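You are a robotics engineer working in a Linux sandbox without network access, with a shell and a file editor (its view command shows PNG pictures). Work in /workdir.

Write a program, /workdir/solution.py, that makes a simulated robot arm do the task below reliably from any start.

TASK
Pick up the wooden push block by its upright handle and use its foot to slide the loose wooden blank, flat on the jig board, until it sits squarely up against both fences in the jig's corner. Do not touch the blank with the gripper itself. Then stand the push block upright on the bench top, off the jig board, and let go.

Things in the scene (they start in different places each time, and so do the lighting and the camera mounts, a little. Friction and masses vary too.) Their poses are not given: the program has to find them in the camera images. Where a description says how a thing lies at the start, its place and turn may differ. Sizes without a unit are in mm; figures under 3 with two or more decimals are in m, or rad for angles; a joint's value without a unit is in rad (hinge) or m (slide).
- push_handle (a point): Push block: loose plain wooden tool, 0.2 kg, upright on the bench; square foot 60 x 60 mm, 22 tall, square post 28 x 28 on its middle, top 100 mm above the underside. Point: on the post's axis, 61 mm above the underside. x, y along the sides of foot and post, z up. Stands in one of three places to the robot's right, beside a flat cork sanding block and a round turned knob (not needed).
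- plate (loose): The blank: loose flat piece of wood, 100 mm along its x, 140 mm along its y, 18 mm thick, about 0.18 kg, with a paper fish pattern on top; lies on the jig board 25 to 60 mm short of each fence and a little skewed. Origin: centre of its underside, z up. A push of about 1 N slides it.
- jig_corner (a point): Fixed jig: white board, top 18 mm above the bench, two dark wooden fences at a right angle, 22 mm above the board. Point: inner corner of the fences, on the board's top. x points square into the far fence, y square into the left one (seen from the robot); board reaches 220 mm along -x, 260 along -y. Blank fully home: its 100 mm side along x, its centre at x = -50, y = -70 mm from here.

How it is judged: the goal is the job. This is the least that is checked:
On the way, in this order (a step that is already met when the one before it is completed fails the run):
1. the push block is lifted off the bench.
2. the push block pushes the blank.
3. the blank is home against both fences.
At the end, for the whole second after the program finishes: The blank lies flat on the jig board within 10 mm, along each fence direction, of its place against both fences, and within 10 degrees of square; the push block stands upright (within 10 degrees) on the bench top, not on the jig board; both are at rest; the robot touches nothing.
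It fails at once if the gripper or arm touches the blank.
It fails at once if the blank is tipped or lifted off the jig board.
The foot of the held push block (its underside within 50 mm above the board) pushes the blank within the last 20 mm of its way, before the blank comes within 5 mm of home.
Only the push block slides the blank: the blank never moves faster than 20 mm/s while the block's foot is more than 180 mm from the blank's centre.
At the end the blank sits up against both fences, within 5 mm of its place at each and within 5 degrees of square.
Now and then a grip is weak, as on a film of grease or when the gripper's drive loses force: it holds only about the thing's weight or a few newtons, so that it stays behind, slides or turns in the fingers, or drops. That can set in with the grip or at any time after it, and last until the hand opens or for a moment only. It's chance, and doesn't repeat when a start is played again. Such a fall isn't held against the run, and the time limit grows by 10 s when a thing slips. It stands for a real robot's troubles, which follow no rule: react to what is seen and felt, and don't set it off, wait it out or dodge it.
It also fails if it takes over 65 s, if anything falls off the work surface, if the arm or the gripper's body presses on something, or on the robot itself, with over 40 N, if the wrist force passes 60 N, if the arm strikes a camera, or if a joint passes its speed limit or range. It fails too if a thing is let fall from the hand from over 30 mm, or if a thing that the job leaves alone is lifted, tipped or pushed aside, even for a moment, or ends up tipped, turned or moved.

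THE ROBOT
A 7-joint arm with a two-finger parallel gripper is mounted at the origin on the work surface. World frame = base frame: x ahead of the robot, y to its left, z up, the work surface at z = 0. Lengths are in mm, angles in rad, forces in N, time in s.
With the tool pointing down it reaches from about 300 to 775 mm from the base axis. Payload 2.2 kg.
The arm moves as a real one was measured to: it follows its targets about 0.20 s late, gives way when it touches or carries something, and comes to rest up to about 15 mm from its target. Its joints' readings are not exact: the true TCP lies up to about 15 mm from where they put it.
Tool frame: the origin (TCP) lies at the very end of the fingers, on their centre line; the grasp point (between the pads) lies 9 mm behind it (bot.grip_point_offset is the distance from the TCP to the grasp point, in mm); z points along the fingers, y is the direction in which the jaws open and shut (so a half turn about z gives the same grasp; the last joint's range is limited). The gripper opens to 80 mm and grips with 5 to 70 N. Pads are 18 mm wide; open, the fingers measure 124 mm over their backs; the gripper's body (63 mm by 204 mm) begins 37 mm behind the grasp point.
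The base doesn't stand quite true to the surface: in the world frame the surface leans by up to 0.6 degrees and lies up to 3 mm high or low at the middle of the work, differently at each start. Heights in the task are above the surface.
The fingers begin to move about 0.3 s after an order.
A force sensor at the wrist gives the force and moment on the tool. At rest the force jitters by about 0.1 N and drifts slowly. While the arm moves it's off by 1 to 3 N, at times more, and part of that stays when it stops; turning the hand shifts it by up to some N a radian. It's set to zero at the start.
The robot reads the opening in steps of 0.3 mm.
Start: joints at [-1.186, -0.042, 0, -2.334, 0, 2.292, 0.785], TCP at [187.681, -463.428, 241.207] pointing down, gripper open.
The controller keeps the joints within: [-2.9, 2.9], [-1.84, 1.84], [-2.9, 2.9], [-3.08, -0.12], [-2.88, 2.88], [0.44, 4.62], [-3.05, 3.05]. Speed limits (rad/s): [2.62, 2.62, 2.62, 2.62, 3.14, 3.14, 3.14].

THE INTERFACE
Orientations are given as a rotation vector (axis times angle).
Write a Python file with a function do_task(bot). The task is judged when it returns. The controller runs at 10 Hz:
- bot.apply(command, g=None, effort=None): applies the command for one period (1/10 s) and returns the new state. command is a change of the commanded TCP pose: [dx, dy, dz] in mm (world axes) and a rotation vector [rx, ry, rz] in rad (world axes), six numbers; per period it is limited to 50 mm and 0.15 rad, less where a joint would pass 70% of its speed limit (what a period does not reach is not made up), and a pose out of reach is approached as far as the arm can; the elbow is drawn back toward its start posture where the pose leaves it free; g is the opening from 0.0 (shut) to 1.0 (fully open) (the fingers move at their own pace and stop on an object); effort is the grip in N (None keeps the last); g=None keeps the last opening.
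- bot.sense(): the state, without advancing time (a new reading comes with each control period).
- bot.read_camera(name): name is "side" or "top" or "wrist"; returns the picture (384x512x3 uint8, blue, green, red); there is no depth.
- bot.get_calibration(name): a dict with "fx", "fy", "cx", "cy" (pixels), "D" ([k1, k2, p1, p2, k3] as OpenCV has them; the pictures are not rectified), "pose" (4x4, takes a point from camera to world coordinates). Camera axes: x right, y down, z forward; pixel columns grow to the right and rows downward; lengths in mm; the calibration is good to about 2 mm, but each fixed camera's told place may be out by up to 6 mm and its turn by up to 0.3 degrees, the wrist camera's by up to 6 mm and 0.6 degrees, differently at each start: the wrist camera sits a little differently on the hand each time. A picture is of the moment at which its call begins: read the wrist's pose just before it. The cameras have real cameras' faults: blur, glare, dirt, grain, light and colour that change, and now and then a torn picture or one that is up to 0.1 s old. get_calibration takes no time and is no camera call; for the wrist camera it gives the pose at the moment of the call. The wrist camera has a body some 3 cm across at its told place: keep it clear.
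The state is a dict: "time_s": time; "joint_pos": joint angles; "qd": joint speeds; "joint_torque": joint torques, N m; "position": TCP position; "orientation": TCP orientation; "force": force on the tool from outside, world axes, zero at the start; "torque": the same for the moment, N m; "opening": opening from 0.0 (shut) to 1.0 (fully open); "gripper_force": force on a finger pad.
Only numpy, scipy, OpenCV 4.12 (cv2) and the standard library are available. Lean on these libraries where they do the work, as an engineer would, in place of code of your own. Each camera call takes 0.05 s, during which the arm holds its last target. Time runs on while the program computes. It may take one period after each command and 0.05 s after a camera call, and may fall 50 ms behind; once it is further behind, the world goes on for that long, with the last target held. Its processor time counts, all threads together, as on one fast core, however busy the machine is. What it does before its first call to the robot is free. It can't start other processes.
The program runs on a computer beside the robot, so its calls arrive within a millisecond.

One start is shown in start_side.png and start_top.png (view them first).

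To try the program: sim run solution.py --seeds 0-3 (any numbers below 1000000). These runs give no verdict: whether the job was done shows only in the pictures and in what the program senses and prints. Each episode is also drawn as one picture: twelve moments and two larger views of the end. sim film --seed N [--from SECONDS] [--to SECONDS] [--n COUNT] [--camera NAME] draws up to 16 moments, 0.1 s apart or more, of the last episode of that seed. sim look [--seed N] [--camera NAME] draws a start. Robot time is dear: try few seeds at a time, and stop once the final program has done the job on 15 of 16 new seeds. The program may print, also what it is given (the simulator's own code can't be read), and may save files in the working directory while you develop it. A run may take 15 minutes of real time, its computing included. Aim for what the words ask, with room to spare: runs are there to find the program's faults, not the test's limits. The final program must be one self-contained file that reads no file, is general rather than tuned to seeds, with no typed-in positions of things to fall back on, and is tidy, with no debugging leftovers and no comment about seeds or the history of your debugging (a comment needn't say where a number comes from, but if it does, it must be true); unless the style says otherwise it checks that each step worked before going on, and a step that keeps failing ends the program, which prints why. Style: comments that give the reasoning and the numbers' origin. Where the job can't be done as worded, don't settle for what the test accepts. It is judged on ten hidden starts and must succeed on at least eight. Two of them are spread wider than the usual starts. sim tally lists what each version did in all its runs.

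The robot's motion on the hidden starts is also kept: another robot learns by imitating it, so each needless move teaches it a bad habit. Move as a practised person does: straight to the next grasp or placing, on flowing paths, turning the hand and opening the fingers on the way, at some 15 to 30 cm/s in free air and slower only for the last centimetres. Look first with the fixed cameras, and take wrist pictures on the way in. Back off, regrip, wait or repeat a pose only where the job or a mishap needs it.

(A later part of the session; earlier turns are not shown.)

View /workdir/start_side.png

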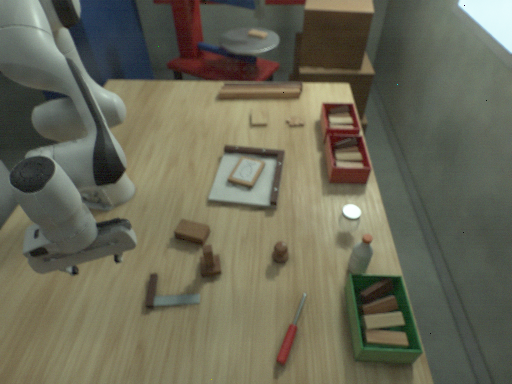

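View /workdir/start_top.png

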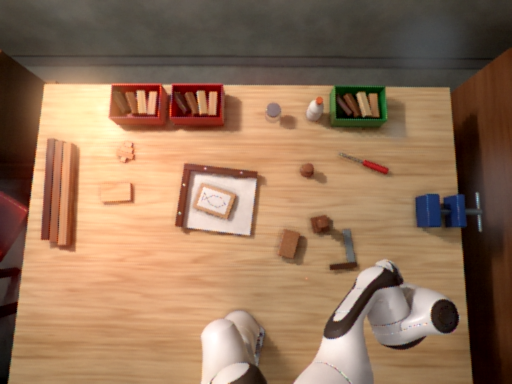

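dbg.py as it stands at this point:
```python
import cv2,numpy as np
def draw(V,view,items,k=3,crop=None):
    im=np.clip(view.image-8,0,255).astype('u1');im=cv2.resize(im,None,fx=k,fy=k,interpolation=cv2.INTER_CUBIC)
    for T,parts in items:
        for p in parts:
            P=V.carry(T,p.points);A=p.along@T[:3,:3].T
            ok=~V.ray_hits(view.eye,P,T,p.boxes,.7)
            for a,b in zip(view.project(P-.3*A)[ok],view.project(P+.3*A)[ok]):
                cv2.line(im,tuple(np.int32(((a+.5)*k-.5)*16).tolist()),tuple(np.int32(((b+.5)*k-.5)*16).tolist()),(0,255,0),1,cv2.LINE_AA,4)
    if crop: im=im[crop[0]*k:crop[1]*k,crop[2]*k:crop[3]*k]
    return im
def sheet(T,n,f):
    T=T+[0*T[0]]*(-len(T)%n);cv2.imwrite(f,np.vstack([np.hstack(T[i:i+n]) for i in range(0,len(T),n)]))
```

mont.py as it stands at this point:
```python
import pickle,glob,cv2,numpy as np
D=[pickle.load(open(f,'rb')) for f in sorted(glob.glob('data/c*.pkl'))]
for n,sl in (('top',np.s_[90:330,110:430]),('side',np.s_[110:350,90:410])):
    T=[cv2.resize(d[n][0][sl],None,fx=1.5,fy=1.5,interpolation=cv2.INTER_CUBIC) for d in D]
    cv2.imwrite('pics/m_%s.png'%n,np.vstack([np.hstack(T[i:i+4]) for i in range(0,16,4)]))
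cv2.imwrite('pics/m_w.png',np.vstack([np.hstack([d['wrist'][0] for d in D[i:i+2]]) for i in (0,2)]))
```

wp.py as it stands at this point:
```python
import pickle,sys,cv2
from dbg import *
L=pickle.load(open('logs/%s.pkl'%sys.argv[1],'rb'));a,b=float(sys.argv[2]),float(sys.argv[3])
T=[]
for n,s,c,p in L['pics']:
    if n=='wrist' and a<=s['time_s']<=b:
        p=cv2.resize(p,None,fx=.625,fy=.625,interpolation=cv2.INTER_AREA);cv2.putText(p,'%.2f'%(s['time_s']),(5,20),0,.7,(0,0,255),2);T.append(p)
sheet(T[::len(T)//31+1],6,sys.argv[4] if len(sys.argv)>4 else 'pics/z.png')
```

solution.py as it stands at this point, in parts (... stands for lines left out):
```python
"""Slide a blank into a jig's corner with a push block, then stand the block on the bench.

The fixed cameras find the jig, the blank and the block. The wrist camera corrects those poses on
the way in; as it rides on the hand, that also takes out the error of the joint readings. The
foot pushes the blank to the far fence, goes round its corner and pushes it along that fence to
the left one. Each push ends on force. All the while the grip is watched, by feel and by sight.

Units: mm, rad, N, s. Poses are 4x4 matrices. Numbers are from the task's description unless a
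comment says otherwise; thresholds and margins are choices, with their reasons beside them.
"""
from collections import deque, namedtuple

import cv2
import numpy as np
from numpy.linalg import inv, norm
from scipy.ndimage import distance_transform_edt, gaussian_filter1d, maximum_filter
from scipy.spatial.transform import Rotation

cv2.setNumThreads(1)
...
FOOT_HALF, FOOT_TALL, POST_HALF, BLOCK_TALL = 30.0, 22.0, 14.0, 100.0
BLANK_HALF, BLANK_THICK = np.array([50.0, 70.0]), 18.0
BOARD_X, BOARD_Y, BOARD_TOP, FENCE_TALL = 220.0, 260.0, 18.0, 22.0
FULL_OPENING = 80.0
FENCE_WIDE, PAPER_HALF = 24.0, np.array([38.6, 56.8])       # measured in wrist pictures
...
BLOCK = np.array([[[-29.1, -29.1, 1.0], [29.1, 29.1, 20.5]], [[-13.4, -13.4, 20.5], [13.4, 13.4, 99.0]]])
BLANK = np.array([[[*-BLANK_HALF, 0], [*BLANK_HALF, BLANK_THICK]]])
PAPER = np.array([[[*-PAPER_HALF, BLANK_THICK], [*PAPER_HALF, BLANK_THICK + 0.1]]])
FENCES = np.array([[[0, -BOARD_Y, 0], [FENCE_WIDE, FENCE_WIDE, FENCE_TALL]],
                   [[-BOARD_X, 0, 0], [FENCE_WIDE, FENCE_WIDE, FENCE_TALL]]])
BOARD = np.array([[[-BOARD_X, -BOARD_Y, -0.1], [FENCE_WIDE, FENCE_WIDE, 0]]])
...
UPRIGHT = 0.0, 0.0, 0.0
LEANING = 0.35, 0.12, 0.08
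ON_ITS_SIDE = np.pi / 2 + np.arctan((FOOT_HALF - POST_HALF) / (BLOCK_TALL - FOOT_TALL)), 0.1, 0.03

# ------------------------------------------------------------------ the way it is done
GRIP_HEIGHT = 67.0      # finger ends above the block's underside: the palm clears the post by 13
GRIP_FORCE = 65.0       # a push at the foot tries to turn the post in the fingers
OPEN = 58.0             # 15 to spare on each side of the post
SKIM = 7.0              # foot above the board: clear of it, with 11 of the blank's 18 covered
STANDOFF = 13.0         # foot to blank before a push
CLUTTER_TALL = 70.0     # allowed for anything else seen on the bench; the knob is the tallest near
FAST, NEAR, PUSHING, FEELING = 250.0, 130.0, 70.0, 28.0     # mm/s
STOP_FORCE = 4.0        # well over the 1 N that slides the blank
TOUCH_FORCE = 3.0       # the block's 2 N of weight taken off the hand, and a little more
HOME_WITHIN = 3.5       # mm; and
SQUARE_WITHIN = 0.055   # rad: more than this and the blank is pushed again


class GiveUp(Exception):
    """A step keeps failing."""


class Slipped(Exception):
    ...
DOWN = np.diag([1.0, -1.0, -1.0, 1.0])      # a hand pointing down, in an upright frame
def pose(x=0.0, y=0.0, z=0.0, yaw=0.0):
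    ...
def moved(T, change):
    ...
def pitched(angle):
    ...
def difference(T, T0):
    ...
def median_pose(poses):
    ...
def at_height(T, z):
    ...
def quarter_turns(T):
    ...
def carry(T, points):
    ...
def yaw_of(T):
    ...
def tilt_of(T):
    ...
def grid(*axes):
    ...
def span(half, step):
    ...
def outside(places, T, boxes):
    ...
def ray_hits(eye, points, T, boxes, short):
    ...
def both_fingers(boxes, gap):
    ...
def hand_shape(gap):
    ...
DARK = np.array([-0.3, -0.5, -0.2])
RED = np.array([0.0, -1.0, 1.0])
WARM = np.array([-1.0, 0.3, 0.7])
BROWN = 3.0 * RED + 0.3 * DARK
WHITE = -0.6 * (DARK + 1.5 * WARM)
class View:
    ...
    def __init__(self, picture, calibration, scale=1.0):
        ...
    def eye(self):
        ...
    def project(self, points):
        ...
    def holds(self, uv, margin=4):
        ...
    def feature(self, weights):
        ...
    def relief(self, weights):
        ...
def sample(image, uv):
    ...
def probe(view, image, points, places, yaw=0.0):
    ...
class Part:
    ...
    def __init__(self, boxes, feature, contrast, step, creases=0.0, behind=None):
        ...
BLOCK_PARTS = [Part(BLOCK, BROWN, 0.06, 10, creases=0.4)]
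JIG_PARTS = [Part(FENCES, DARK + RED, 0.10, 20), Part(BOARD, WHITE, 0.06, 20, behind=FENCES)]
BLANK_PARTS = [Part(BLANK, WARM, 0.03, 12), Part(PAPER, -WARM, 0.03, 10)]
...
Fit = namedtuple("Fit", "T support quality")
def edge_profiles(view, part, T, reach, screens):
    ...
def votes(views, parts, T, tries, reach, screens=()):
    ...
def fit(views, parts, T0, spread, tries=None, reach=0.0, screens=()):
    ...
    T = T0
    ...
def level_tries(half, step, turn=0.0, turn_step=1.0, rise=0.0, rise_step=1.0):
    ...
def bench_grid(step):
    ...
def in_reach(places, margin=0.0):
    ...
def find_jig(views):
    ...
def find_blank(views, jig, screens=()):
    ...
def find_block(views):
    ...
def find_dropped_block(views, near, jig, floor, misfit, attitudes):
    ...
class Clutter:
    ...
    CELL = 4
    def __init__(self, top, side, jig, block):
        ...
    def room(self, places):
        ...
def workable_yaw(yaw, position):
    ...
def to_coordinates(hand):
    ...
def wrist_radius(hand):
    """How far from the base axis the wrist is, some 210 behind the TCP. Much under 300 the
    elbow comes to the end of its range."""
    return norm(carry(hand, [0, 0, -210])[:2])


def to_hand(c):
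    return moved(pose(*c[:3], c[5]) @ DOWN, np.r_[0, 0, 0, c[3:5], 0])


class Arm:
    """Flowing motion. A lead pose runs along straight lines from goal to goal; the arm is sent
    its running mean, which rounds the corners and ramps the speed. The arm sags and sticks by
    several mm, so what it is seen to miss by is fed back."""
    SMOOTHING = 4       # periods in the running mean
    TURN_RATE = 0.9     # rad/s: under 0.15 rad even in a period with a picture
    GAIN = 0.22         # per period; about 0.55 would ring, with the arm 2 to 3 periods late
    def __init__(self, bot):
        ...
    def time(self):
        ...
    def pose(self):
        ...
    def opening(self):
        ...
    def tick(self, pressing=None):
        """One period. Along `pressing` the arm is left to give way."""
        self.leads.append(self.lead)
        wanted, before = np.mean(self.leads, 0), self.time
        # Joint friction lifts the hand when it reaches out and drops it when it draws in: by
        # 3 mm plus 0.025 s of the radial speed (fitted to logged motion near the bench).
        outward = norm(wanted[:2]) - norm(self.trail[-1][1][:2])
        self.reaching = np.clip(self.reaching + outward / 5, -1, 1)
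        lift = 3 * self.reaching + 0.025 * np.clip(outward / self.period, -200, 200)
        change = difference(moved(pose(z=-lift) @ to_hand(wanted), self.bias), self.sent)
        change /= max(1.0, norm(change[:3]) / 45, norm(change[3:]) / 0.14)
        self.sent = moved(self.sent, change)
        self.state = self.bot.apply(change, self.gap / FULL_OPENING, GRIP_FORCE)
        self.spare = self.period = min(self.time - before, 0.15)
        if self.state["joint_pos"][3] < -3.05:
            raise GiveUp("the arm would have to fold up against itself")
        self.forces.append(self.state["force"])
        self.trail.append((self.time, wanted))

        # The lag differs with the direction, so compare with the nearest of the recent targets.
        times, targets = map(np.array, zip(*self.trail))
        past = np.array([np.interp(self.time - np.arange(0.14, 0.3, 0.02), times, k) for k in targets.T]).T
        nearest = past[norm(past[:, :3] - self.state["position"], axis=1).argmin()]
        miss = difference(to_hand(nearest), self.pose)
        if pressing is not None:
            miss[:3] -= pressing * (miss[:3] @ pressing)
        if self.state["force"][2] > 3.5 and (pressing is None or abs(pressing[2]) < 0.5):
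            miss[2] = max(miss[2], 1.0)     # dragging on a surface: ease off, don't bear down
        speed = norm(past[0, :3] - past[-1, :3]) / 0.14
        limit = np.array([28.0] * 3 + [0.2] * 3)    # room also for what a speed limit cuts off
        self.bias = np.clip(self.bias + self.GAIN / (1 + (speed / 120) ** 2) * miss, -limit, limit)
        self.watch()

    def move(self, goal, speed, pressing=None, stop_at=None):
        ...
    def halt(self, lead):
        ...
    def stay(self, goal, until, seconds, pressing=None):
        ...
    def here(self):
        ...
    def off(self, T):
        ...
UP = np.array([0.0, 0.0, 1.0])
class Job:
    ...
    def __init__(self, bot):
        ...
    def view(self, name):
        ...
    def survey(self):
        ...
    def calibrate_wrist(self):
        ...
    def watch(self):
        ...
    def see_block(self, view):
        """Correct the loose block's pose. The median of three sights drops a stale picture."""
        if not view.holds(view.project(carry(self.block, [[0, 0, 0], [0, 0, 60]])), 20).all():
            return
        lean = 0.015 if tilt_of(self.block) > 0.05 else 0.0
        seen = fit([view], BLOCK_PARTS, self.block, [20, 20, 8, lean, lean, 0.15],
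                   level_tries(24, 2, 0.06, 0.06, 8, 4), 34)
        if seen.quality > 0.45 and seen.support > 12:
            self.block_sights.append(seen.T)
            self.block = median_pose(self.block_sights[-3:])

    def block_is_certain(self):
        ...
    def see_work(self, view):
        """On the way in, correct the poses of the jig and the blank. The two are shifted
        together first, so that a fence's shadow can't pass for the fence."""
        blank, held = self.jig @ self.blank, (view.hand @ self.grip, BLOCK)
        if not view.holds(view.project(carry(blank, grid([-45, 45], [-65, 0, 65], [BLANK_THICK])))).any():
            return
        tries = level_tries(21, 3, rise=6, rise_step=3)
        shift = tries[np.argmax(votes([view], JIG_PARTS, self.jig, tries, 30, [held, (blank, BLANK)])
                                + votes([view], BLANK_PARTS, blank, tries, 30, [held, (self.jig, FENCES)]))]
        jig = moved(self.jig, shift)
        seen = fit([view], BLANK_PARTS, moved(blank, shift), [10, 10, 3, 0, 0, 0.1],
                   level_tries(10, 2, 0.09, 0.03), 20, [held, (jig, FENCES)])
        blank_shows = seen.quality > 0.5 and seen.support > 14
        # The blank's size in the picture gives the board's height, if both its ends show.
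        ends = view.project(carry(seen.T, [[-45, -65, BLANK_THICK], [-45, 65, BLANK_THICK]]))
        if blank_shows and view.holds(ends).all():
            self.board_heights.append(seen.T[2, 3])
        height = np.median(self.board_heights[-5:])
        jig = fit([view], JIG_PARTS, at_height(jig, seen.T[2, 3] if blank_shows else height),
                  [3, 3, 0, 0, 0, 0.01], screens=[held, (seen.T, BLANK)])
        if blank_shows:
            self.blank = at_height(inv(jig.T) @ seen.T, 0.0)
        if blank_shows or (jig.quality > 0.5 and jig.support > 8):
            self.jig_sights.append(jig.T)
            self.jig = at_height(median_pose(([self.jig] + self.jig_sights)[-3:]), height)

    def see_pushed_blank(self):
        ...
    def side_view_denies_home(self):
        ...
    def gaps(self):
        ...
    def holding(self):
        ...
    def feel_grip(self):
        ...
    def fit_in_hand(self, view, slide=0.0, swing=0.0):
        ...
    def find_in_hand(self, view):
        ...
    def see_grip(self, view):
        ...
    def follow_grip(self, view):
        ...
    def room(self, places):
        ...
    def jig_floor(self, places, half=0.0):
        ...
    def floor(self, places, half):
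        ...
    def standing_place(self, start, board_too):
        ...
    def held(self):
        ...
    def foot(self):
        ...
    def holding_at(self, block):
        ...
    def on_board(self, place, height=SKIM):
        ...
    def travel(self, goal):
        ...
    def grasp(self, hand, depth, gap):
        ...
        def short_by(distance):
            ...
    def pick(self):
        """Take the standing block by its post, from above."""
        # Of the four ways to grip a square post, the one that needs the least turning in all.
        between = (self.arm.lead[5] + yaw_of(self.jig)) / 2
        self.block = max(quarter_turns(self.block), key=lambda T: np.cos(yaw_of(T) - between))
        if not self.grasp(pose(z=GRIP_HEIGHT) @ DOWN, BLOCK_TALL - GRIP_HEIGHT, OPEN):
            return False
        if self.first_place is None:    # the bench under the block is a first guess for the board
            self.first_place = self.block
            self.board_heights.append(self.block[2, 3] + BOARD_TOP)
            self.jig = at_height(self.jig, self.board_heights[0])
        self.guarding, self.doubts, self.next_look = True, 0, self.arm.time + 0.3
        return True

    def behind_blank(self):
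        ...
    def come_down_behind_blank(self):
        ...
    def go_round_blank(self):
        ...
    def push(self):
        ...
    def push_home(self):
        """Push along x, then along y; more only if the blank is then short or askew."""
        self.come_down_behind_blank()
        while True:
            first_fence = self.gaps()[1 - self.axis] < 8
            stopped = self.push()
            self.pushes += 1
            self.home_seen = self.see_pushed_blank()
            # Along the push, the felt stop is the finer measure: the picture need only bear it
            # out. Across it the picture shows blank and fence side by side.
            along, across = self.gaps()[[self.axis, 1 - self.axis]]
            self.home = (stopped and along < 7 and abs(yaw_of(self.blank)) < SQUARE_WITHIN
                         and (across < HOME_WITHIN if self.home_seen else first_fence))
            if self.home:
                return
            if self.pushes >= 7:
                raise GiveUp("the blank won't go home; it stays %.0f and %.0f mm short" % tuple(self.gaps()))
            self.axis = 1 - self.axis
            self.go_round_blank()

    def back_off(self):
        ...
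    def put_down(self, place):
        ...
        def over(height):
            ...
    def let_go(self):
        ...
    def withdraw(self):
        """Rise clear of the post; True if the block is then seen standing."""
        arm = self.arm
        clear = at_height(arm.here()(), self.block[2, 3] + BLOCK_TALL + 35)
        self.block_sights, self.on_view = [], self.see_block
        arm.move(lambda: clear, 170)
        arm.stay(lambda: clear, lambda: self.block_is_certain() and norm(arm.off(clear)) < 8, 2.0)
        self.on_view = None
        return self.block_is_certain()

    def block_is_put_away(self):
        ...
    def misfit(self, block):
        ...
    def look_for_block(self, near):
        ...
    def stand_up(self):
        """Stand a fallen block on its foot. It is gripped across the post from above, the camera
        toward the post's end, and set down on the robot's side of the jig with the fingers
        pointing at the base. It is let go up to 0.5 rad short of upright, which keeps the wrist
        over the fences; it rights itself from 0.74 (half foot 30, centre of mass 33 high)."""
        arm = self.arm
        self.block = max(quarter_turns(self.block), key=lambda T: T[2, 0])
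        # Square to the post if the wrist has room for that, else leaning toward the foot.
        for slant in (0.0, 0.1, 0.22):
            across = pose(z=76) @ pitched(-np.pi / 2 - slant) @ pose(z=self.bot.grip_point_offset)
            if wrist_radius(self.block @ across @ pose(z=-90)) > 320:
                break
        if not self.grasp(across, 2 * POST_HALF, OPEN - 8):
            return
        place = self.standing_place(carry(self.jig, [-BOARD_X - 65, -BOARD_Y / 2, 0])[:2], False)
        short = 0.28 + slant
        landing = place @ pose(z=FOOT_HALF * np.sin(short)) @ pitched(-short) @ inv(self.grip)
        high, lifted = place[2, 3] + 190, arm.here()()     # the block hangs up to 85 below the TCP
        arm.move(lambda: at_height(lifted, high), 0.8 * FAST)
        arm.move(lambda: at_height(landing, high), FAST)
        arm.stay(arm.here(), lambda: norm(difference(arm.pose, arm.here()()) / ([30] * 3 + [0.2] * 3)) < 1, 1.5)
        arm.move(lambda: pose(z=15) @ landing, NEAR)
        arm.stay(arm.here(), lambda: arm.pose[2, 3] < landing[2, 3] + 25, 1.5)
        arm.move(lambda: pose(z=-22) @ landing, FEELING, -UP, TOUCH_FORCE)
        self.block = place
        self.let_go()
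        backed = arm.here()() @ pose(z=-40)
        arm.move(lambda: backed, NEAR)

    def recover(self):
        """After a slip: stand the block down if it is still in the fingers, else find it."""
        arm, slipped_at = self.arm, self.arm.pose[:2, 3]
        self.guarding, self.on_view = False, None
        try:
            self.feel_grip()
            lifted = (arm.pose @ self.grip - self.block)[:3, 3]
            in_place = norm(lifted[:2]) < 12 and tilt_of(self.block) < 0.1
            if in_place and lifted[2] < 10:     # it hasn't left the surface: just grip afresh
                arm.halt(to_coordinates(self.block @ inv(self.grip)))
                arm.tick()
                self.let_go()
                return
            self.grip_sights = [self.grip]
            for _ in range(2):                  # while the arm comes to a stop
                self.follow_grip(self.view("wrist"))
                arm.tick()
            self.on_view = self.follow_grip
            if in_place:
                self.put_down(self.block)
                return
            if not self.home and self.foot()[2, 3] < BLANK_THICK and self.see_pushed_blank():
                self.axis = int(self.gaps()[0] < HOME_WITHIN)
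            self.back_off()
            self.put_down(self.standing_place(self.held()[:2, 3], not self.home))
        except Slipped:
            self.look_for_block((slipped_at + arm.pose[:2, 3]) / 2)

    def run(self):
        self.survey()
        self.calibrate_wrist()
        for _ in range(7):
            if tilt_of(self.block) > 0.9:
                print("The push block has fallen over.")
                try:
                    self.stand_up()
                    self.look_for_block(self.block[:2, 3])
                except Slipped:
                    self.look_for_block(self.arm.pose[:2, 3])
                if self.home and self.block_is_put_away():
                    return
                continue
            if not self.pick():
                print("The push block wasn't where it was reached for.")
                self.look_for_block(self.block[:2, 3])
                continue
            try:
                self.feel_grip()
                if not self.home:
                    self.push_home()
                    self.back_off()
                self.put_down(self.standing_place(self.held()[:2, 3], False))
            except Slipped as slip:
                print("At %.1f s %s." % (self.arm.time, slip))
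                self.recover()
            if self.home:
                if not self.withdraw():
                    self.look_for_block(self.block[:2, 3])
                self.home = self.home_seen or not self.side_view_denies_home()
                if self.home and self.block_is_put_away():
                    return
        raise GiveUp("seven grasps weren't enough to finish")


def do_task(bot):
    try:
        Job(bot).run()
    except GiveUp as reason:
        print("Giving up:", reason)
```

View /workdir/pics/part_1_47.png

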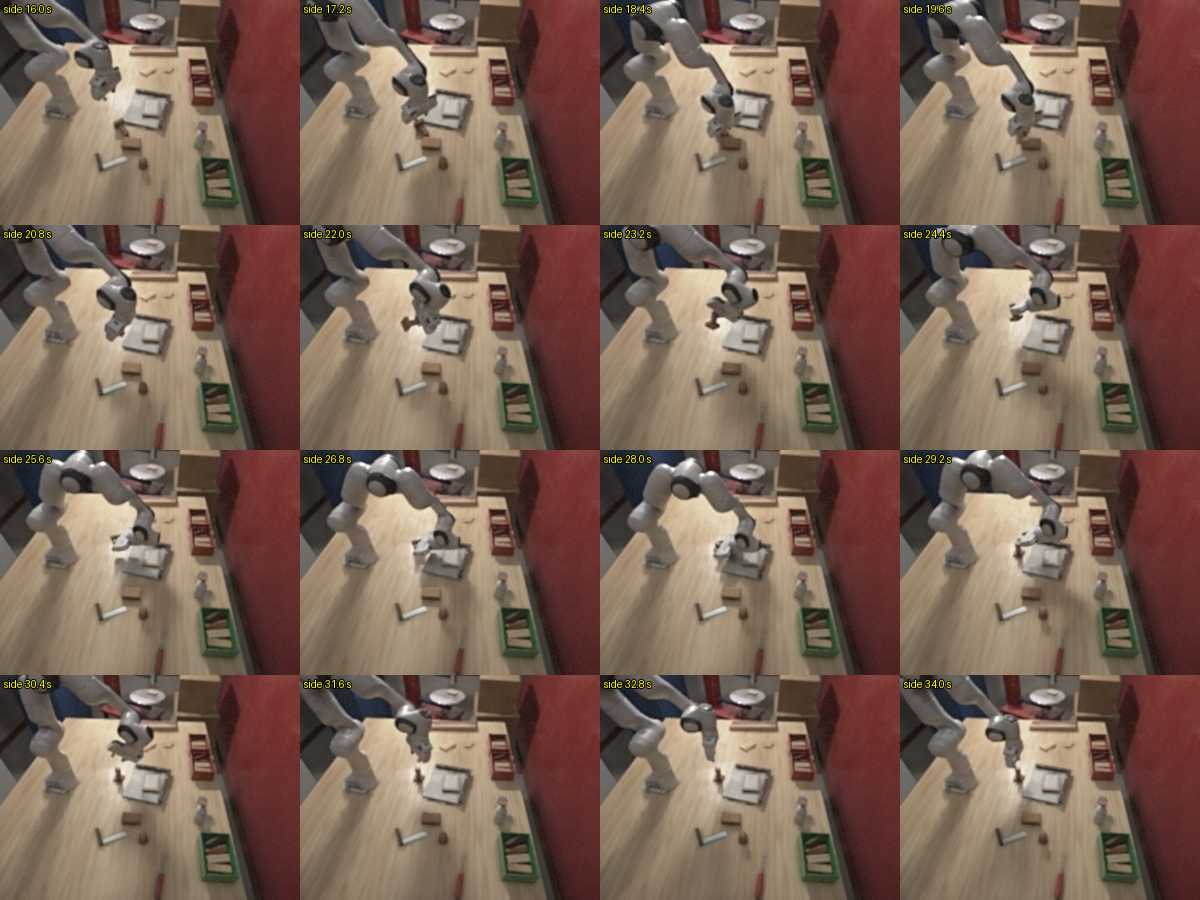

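```bash
cd /workdir; cat > t10.py <<'E'
import pickle,glob
from solution import *
from dbg import sheet
D=[pickle.load(open(f,'rb')) for f in sorted(glob.glob('data/c*.pkl'))]
def tri(d,a,b):
    A=np.zeros((3,3));r=np.zeros(3)
    for n,uv in(('top',a),('side',b)):
        c=d['c'+n];K=np.array([[c['fx'],0,c['cx']],[0,c['fy'],c['cy']],[0,0,1]]);x=cv2.undistortPoints(np.float32([[uv]]),K,c['D'])[0,0]
        v=c['pose'][:3,:3]@np.r_[x,1];v/=norm(v);M=np.eye(3)-np.outer(v,v);A+=M;r+=M@c['pose'][:3,3]
    return np.linalg.solve(A,r)
def cap(im,x0,x1,y0,y1):
    f=cv2.GaussianBlur(im.astype('f4'),(0,0),1.5);s=(f[...,2]-f[...,0])/(f[...,2]+f[...,0]+20)+(f[...,2]-f[...,1])/(f[...,2]+f[...,1]+20);s=s[y0:y1,x0:x1];y,x=np.unravel_index(s.argmax(),s.shape);return x+x0,y+y0
for d in D[:10]:print(tri(d,cap(d['top'][0],300,322,92,125),cap(d['side'][0],335,372,215,260)).round())
d=D[2];T=[]
v=View(d['side'][0],d['cside']);k=tri(d,(302,185),(261,238));print('knob',k)
im=cv2.resize(d['side'][0][215:275,225:290],None,fx=10,fy=10,interpolation=cv2.INTER_CUBIC)
for z in range(0,81,10):
    u=(v.project(np.r_[k[:2],z])-[225,215]+.5)*10;cv2.circle(im,(int(u[0]),int(u[1])),3,(0,255,0),-1);cv2.putText(im,str(z),(int(u[0])+8,int(u[1])),0,.5,(0,255,0))
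cv2.imwrite('pics/z.png',im)
E
python3 t10.py
```

View /workdir/pics/z.png

```text
[ 794. -274.  144.]
[ 850. -277.  118.]
[ 784. -272.  140.]
[ 823. -262.  149.]
[ 853. -241.  144.]
[ 843. -275.  134.]
[ 851. -245.  148.]
[ 806. -235.  146.]
[ 812. -265.  153.]
[ 840. -291.  142.]
knob [ 546.65190433 -223.14405337   33.72503337]
```

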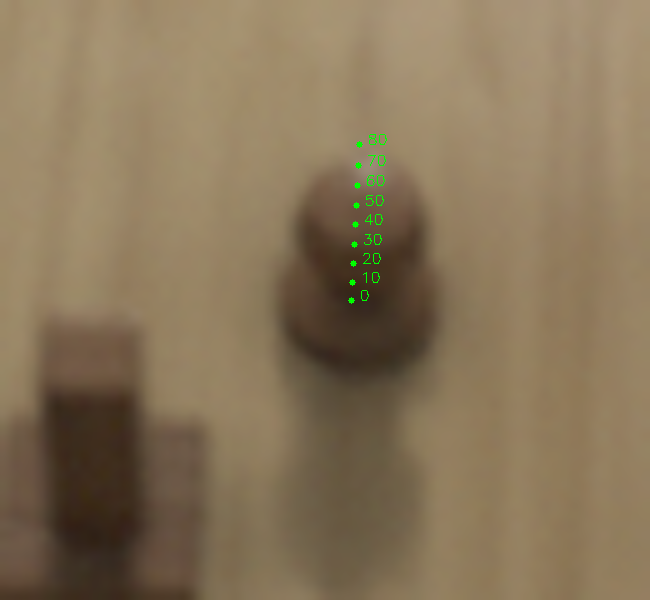

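```bash
cd /workdir; python3 - <<'E'
s=open('solution.py').read()
def rep(a,b,n=1):
    global s
    assert s.count(a)==n,(s.count(a),a); s=s.replace(a,b)
def cut(a,b,new):
    global s
    i=s.index(a);j=s.index(b,i);s=s[:i]+new+s[j:]
rep('''        between = (self.arm.lead[5] + yaw_of(self.jig)) / 2
        self.block = max(quarter_turns(self.block), key=lambda T: np.cos(yaw_of(T) - between))
''','''        # Far out the long palm is kept crosswise instead: a bottle at the bench's edge is taller.
        best = (self.arm.lead[5] + yaw_of(self.jig)) / 2 if self.block[0, 3] < 620 else 0.0
        self.block = max(quarter_turns(self.block), key=lambda T: np.cos(yaw_of(T) - best))
''')
rep("# allowed for anything else seen on the bench; the knob is the tallest near","# allowed for the other tools; the knob, the tallest, looks about 65")
rep("GAIN = 0.22         # per period; about 0.55 would ring, with the arm 2 to 3 periods late","GAIN = 0.22         # per period; low, so as not to ring with an arm that is 2 periods late")
rep('''        seen = fit([view], BLOCK_PARTS, self.block, [20, 20, 8, lean, lean, 0.15],
                   level_tries(24, 2, 0.06, 0.06, 8, 4), 34)''','''        half = 20 if self.block_sights else 30      # at first the cameras' and joints' errors add up
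        seen = fit([view], BLOCK_PARTS, self.block, [20, 20, 8, lean, lean, 0.15],
                   level_tries(half, 2, 0.06, 0.06, 8, 4), half + 10)''')
rep('''        tries = level_tries(21, 3, rise=6, rise_step=3)
        shift = tries[np.argmax(votes([view], JIG_PARTS, self.jig, tries, 30, [held, (blank, BLANK)])
                                + votes([view], BLANK_PARTS, blank, tries, 30, [held, (self.jig, FENCES)]))]''',
'''        tries = level_tries(24, 3, rise=6, rise_step=3)
        shift = tries[np.argmax(votes([view], JIG_PARTS, self.jig, tries, 34, [held, (blank, BLANK)])
                                + votes([view], BLANK_PARTS, blank, tries, 34, [held, (self.jig, FENCES)]))]''')
rep('''            # Along the push, the felt stop is the finer measure: the picture need only bear it
            # out. Across it the picture shows blank and fence side by side.
            along, across = self.gaps()[[self.axis, 1 - self.axis]]
            self.home = (stopped and along < 7 and abs(yaw_of(self.blank)) < SQUARE_WITHIN
                         and (across < HOME_WITHIN if self.home_seen else first_fence))
''','''            # Along the push the felt stop is the finer measure, and the picture need only bear it
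            # out; across it the picture shows blank and fence side by side. Without a picture,
            # both stops must be about where the fences were seen to be.
            along, across = self.gaps()[[self.axis, 1 - self.axis]]
            if self.home_seen:
                self.home = (stopped and along < 6 and across < HOME_WITHIN
                             and abs(yaw_of(self.blank)) < SQUARE_WITHIN)
            else:
                self.home = stopped and along < 11 and first_fence
''')
rep("self.pushes >= 7","self.pushes >= 6")
rep('''        clear = at_height(arm.here()(), self.block[2, 3] + BLOCK_TALL + 35)''','''        clear = at_height(arm.here()(), max(arm.lead[2], self.block[2, 3] + BLOCK_TALL + 35))''')
rep('''        except Slipped:
            self.look_for_block((slipped_at''','''        except Slipped:
            self.home_seen = False              # the falling block may have knocked the blank
            self.look_for_block((slipped_at''')
rep("    def run(self):\n",'''    def put_away(self):
        self.back_off()
        self.put_down(self.standing_place(self.held()[:2, 3], False))

    def run(self):
''')
rep('''                    self.push_home()
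                    self.back_off()
                self.put_down(self.standing_place(self.held()[:2, 3], False))
''','''                    self.push_home()
                self.put_away()
''')
rep('''print("The push block wasn't where it was reached for.")''','''print("The grasp failed; looking for the push block again.")''')
s=s[:s.index("def do_task")]+'''def do_task(bot):
    job = Job(bot)
    try:
        job.run()
        print("Done: the blank measures %.1f and %.1f mm from the fences, %.1f degrees off square."
              % (*job.gaps(), np.degrees(yaw_of(job.blank))))
    except GiveUp as reason:
        print("Giving up:", reason)
        if job.guarding:                        # don't end with the tool in the hand
            with suppress(GiveUp, Slipped):
                job.put_away()
                job.withdraw()
'''
rep("from collections import deque, namedtuple\n","from collections import deque, namedtuple\nfrom contextlib import suppress\n")
rep('''HOME_WITHIN = 3.5       # mm; and
SQUARE_WITHIN = 0.055   # rad: more than this and the blank is pushed again
''','''HOME_WITHIN = 3.5       # a wider gap to a fence, as pictured, calls for another push; 5 is allowed
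SQUARE_WITHIN = 0.055   # and so does more skew than these 3 degrees; 5 are allowed
''')
rep('''Units: mm, rad, N, s. Poses are 4x4 matrices. Numbers are from the task's description unless a
comment says otherwise; thresholds and margins are choices, with their reasons beside them.''','''Units: mm, rad, N, s. Poses are 4x4 matrices. The sizes of things and of the robot are from the
task's description unless a comment says otherwise. Speeds, margins and thresholds are choices.''')
rep('''Each push ends on force. All the while the grip is watched, by feel and by sight.''','''Each push ends on force. All the while the grip is watched, by feel and by sight:
a block that slips is stood down and gripped afresh, one that drops is found and picked up again.''')
rep('''    """How far from the base axis the wrist is, some 210 behind the TCP. Much under 300 the
    elbow comes to the end of its range."""''','''    """How far from the base axis the wrist is, taken to be 210 behind the TCP. Much under 300
    the elbow comes to the end of its range."""''')
rep('''self.state["joint_pos"][3] < -3.05:''','''self.state["joint_pos"][3] < -3.05:      # the elbow's range ends at -3.08''')
rep("# the block hangs up to 85 below the TCP","# the block hangs up to 90 below the TCP")
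open('solution.py','w').write(s)
E
awk 'length>120{print FILENAME": "FNR": "length}' solution.py; python3 -m pyflakes solution.py 2>&1 | head -3; sed -n '/# ---- watching the grip/,/def pick/p' solution.py; sim run solution.py --seeds 100-107
```

```text
    # ---- watching the grip
    def holding(self):
        return abs(self.arm.opening - 2 * POST_HALF) < 6

    def feel_grip(self):
        if not self.holding():
            raise Slipped("the block has left the fingers")
        if self.guarding and self.arm.state["gripper_force"] < 0.9 * GRIP_FORCE:
            raise Slipped("the fingers have lost their force")

    def fit_in_hand(self, view, slide=0.0, swing=0.0):
        """Between two flat pads the block slides along its post or swings about the line through
        the pads. Fit those two, starting from the known grip so changed."""
        pads = pose(z=-self.bot.grip_point_offset)
        swung = pads @ pitched(swing) @ inv(pads)
        T = view.hand @ swung @ self.grip @ pose(z=-slide)
        axis, lever = view.hand[:3, 1], T[:3, 3] - (view.hand @ pads)[:3, 3]
        ways = np.array([np.r_[T[:3, 2], 0, 0, 0], np.r_[np.cross(axis, lever), axis]])
        spread = np.r_[ways * [[6], [0.1]], np.diag([0.7, 0.7, 0.7, 0.005, 0.005, 0.005])]
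        seen = fit([view], BLOCK_PARTS, T, spread, grid(span(8, 1), span(0.12, 0.015)) @ ways, 16)
        return seen._replace(T=inv(view.hand) @ seen.T)

    def find_in_hand(self, view):
        """The grip as it looks now: near the known one, unless another fits clearly better."""
        seen = self.fit_in_hand(view)
        if seen.quality > 0.55:
            return seen
        other = max((self.fit_in_hand(view, slide, swing) for slide in (0, 14, 28) for swing in (-0.4, -0.2, 0, 0.2)),
                    key=lambda f: f.support * f.quality)
        return other if other.support * other.quality > 1.5 * seen.support * seen.quality else seen

    def see_grip(self, view):
        """A slip is a foot that two pictures in a row show over 10 mm from its place in the hand.
        With a sound grip single pictures were seen to put it up to 8 away."""
        self.doubts = self.doubts + 1 if norm((self.find_in_hand(view).T - self.grip)[:3, 3]) > 10 else 0
        if self.doubts > 1:
            raise Slipped("the block has moved in the fingers")
        if self.doubts:
            self.next_look = 0.0

    def follow_grip(self, view):
        """Keep track of a block that has slipped."""
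        seen = self.find_in_hand(view)
        if seen.quality > 0.45:
            self.grip_sights.append(seen.T)
            self.grip = median_pose(self.grip_sights[-3:])

    # ---- where there is room
    def room(self, places):
        """Distance to the clutter, whose map is in the fixed cameras' frame."""
        return self.clutter.room(places + (self.surveyed_jig - self.jig)[:2, 3])

    def jig_floor(self, places, half=0.0):
        """Height of the bench, or of the jig's tallest part within `half` of each place."""
        board = self.jig[2, 3]
        height = np.where(outside(places, self.jig, BOARD) < half, board, board - BOARD_TOP)
        height[outside(places, self.jig @ self.blank, BLANK) < half] = board + BLANK_THICK
        height[outside(places, self.jig, FENCES) < half] = board + FENCE_TALL
        return height

    def floor(self, places, half):
        """Height of the tallest thing under a foot that reaches `half` along the jig's axes.
        Its corners reach 42, and the clutter is given 10 more."""
        tall = self.jig[2, 3] - BOARD_TOP + CLUTTER_TALL
        return np.where(self.room(places) < 52, tall, self.jig_floor(places, half))

    def standing_place(self, start, board_too):
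        """The place nearest to `start` with room for the block to stand square to the jig, on
        the bench or, for a regrip, the board too. A way over the clutter counts as longer."""
        local = grid(np.arange(-420, -30, 10.0), np.arange(-460, 60, 10.0))
        places = carry(self.jig, np.c_[local, np.zeros(len(local))])[:, :2]
        edge = outside(places, self.jig, BOARD)
        free = (self.floor(places, FOOT_HALF + 10) <= self.jig[2, 3]) & in_reach(places, -25)
        on_bench = (edge > FOOT_HALF + 22) & (self.room(places) > 68)
        on_board = (edge < -FOOT_HALF + 6) & board_too
        ok = np.flatnonzero(free & (on_bench | on_board))
        if not len(ok):
            return self.first_place             # where it stood at the start, it has room
        ways = start + np.linspace(0, 1, 12)[:, None, None] * (places[ok] - start)
        best = ok[np.argmin(norm(places[ok] - start, axis=1) + 150 * (self.room(ways).min(0) < 52))]
        return self.jig @ pose(*local[best], -BOARD_TOP if on_bench[best] else 0.0)

    # ---- moving the block
    def held(self):
        """The block's pose when the hand gets to its lead pose."""
        return self.arm.here()() @ self.grip

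    def foot(self):
        """The held block's pose as it is now, in the jig's frame."""
        return inv(self.jig) @ self.arm.pose @ self.grip

    def holding_at(self, block):
        """The goal for the hand that puts the held block at block()."""
        return lambda: block() @ inv(self.grip)

    def on_board(self, place, height=SKIM):
        """The goal for the hand that holds the foot square to the jig, at place() in its frame."""
        return self.holding_at(lambda: self.jig @ pose(*place(), height))

    def travel(self, goal):
        """Carry the block to goal() or above it, no higher than the things on the way need."""
        start, end = self.held(), goal()
        line = np.linspace(start[:2, 3], end[:2, 3], 25)
        skew = yaw_of(start) - yaw_of(self.jig)
        floor = self.floor(line, FOOT_HALF * (abs(np.cos(skew)) + abs(np.sin(skew))) + 6)
        # Away from the jig, where the other tools stand, don't rely on having seen them all.
        floor[outside(line, self.jig, BOARD) > 90] = self.jig[2, 3] - BOARD_TOP + CLUTTER_TALL
        # Rounded corners and the arm's sag take up to 15 of the 24 allowed over a thing. A foot
        # that is already skimming the board, with nothing higher ahead, stays as it is.
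        skimming = floor.max() <= self.jig[2, 3] < start[2, 3] - SKIM / 2
        height = floor + (SKIM if skimming else 24)
        top, last = height.max(), np.flatnonzero(height == height.max())[-1]
        if top > start[2, 3] + 3:
            self.arm.move(self.holding_at(lambda: at_height(start, top)), 0.8 * FAST)
        if top > end[2, 3] + 3 and last < len(line) - 2:
            over = moved(start, difference(end, start) * (last + 1) / (len(line) - 1))
            self.arm.move(self.holding_at(lambda: at_height(over, top)), FAST)
            top = height[last + 1:].max()
        self.arm.move(self.holding_at(lambda: at_height(goal(), max(top, goal()[2, 3]))), FAST)

    def grasp(self, hand, depth, gap):
        """Close the fingers on the post, with the hand at `hand` in the block's frame, where
        they reach `depth` past the post's nearest face. False if it isn't there to be had."""
        arm = self.arm

        def short_by(distance):
            return lambda: self.block @ hand @ pose(z=-distance)

        there, waiting = short_by(0), arm.here()
        if min(wrist_radius(there()), wrist_radius(short_by(depth + 65)())) < 280:
            raise GiveUp("the push block lies too near the base to be gripped")
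        arm.gap, self.block_sights, self.on_view = gap, [], self.see_block
        off = arm.off(there())
        if norm(off[:2]) > 12 or -off[2] > depth:
            waiting = short_by(depth + 18)
            arm.move(short_by(np.clip(-off[2], depth + 18, depth + 65)), FAST)
            arm.move(waiting, NEAR)
        # The fingers go down beside the post only once the wrist camera has it.
        if not arm.stay(waiting, self.block_is_certain, 2.0):
            return False
        tips = carry(there(), grid([-10, 0, 10], np.outer([-1, 1], [gap / 2, gap / 2 + 15]).ravel(), [0]))
        low = tips[tips[:, 2] < self.jig[2, 3] + BLANK_THICK + 3, :2]
        if len(low) and outside(low, self.jig @ self.blank, BLANK).min() < 4:
            raise GiveUp("the push block lies where the fingers would touch the blank")
        if arm.move(there, 90, there()[:3, 2], 8.0):
            return False
        # They start 0.3 s late, so they get their order while the hand is still settling.
        arm.stay(there, lambda: norm(arm.off(there()) / [4, 4, 14]) < 1, 1.5)
        arm.gap, self.on_view = 0.0, None
        arm.stay(there, lambda: arm.opening < 2 * POST_HALF + 1.5, 1.2)
        arm.stay(there, lambda: arm.state["gripper_force"] > 0.9 * GRIP_FORCE, 0.25)
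        if not self.holding():
            return False
        # The pads centre the post and square it up; the rest stays as it was.
        self.grip = moved(inv(hand), difference(inv(arm.pose) @ self.block, inv(hand)) * [1, 0, 1, 0, 1, 0])
        return True

    def pick(self):
seed 100: ran (23.07 s, 0.33 s of it while the program computed)
  peaks (forces smoothed over 0.04 s; joint_speed as a share of its limit): {'wrist_N': 5.96, 'joint_speed': 0.22}
  printed:
    At 11.2 s the fingers have lost their force.
    Done: the blank measures 3.4 and 1.1 mm from the fences, 0.3 degrees off square.
seed 101: ran (22.17 s, 0.47 s of it while the program computed)
  peaks (forces smoothed over 0.04 s; joint_speed as a share of its limit): {'wrist_N': 7.76, 'joint_speed': 0.33}
  printed:
    Done: the blank measures -2.8 and -0.3 mm from the fences, -0.6 degrees off square.
seed 102: ran (17.6 s, 0.55 s of it while the program computed)
  peaks (forces smoothed over 0.04 s; joint_speed as a share of its limit): {'wrist_N': 7.77, 'joint_speed': 0.21}
  printed:
    Done: the blank measures 1.1 and 1.1 mm from the fences, 0.4 degrees off square.
seed 103: ran (18.57 s, 0.52 s of it while the program computed)
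  peaks (forces smoothed over 0.04 s; joint_speed as a share of its limit): {'wrist_N': 7.33, 'joint_speed': 0.25}
  printed:
    Done: the blank measures -0.2 and -0.9 mm from the fences, -0.9 degrees off square.
seed 104: ran (18.92 s, 0.78 s of it while the program computed)
  peaks (forces smoothed over 0.04 s; joint_speed as a share of its limit): {'wrist_N': 13.81, 'joint_speed': 0.25}
  printed:
    Done: the blank measures 0.1 and 0.6 mm from the fences, -1.3 degrees off square.
seed 105: ran (18.9 s, 0.5 s of it while the program computed)
  peaks (forces smoothed over 0.04 s; joint_speed as a share of its limit): {'wrist_N': 7.7, 'joint_speed': 0.3}
  printed:
    Done: the blank measures 2.3 and 0.8 mm from the fences, -0.0 degrees off square.
seed 106: ran (20.02 s, 0.62 s of it while the program computed)
  peaks (forces smoothed over 0.04 s; joint_speed as a share of its limit): {'wrist_N': 6.49, 'joint_speed': 0.22}
  printed:
    At 4.4 s the fingers have lost their force.
    Done: the blank measures 3.2 and 3.1 mm from the fences, 1.3 degrees off square.
seed 107: ran (18.13 s, 0.43 s of it while the program computed)
  peaks (forces smoothed over 0.04 s; joint_speed as a share of its limit): {'wrist_N': 6.06, 'joint_speed': 0.24}
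  printed:
    Done: the blank measures 1.6 and 0.8 mm from the fences, 1.1 degrees off square.
seed 100 drawn, picture: /workdir/pics/film_69_100.png
seed 101 drawn, picture: /workdir/pics/film_69_101.png
seed 102 drawn, picture: /workdir/pics/film_69_102.png
seed 103 drawn, picture: /workdir/pics/film_69_103.png
seed 104 drawn, picture: /workdir/pics/film_69_104.png
seed 105 drawn, picture: /workdir/pics/film_69_105.png
seed 106 drawn, picture: /workdir/pics/film_69_106.png
seed 107 drawn, picture: /workdir/pics/film_69_107.png
8 run
```

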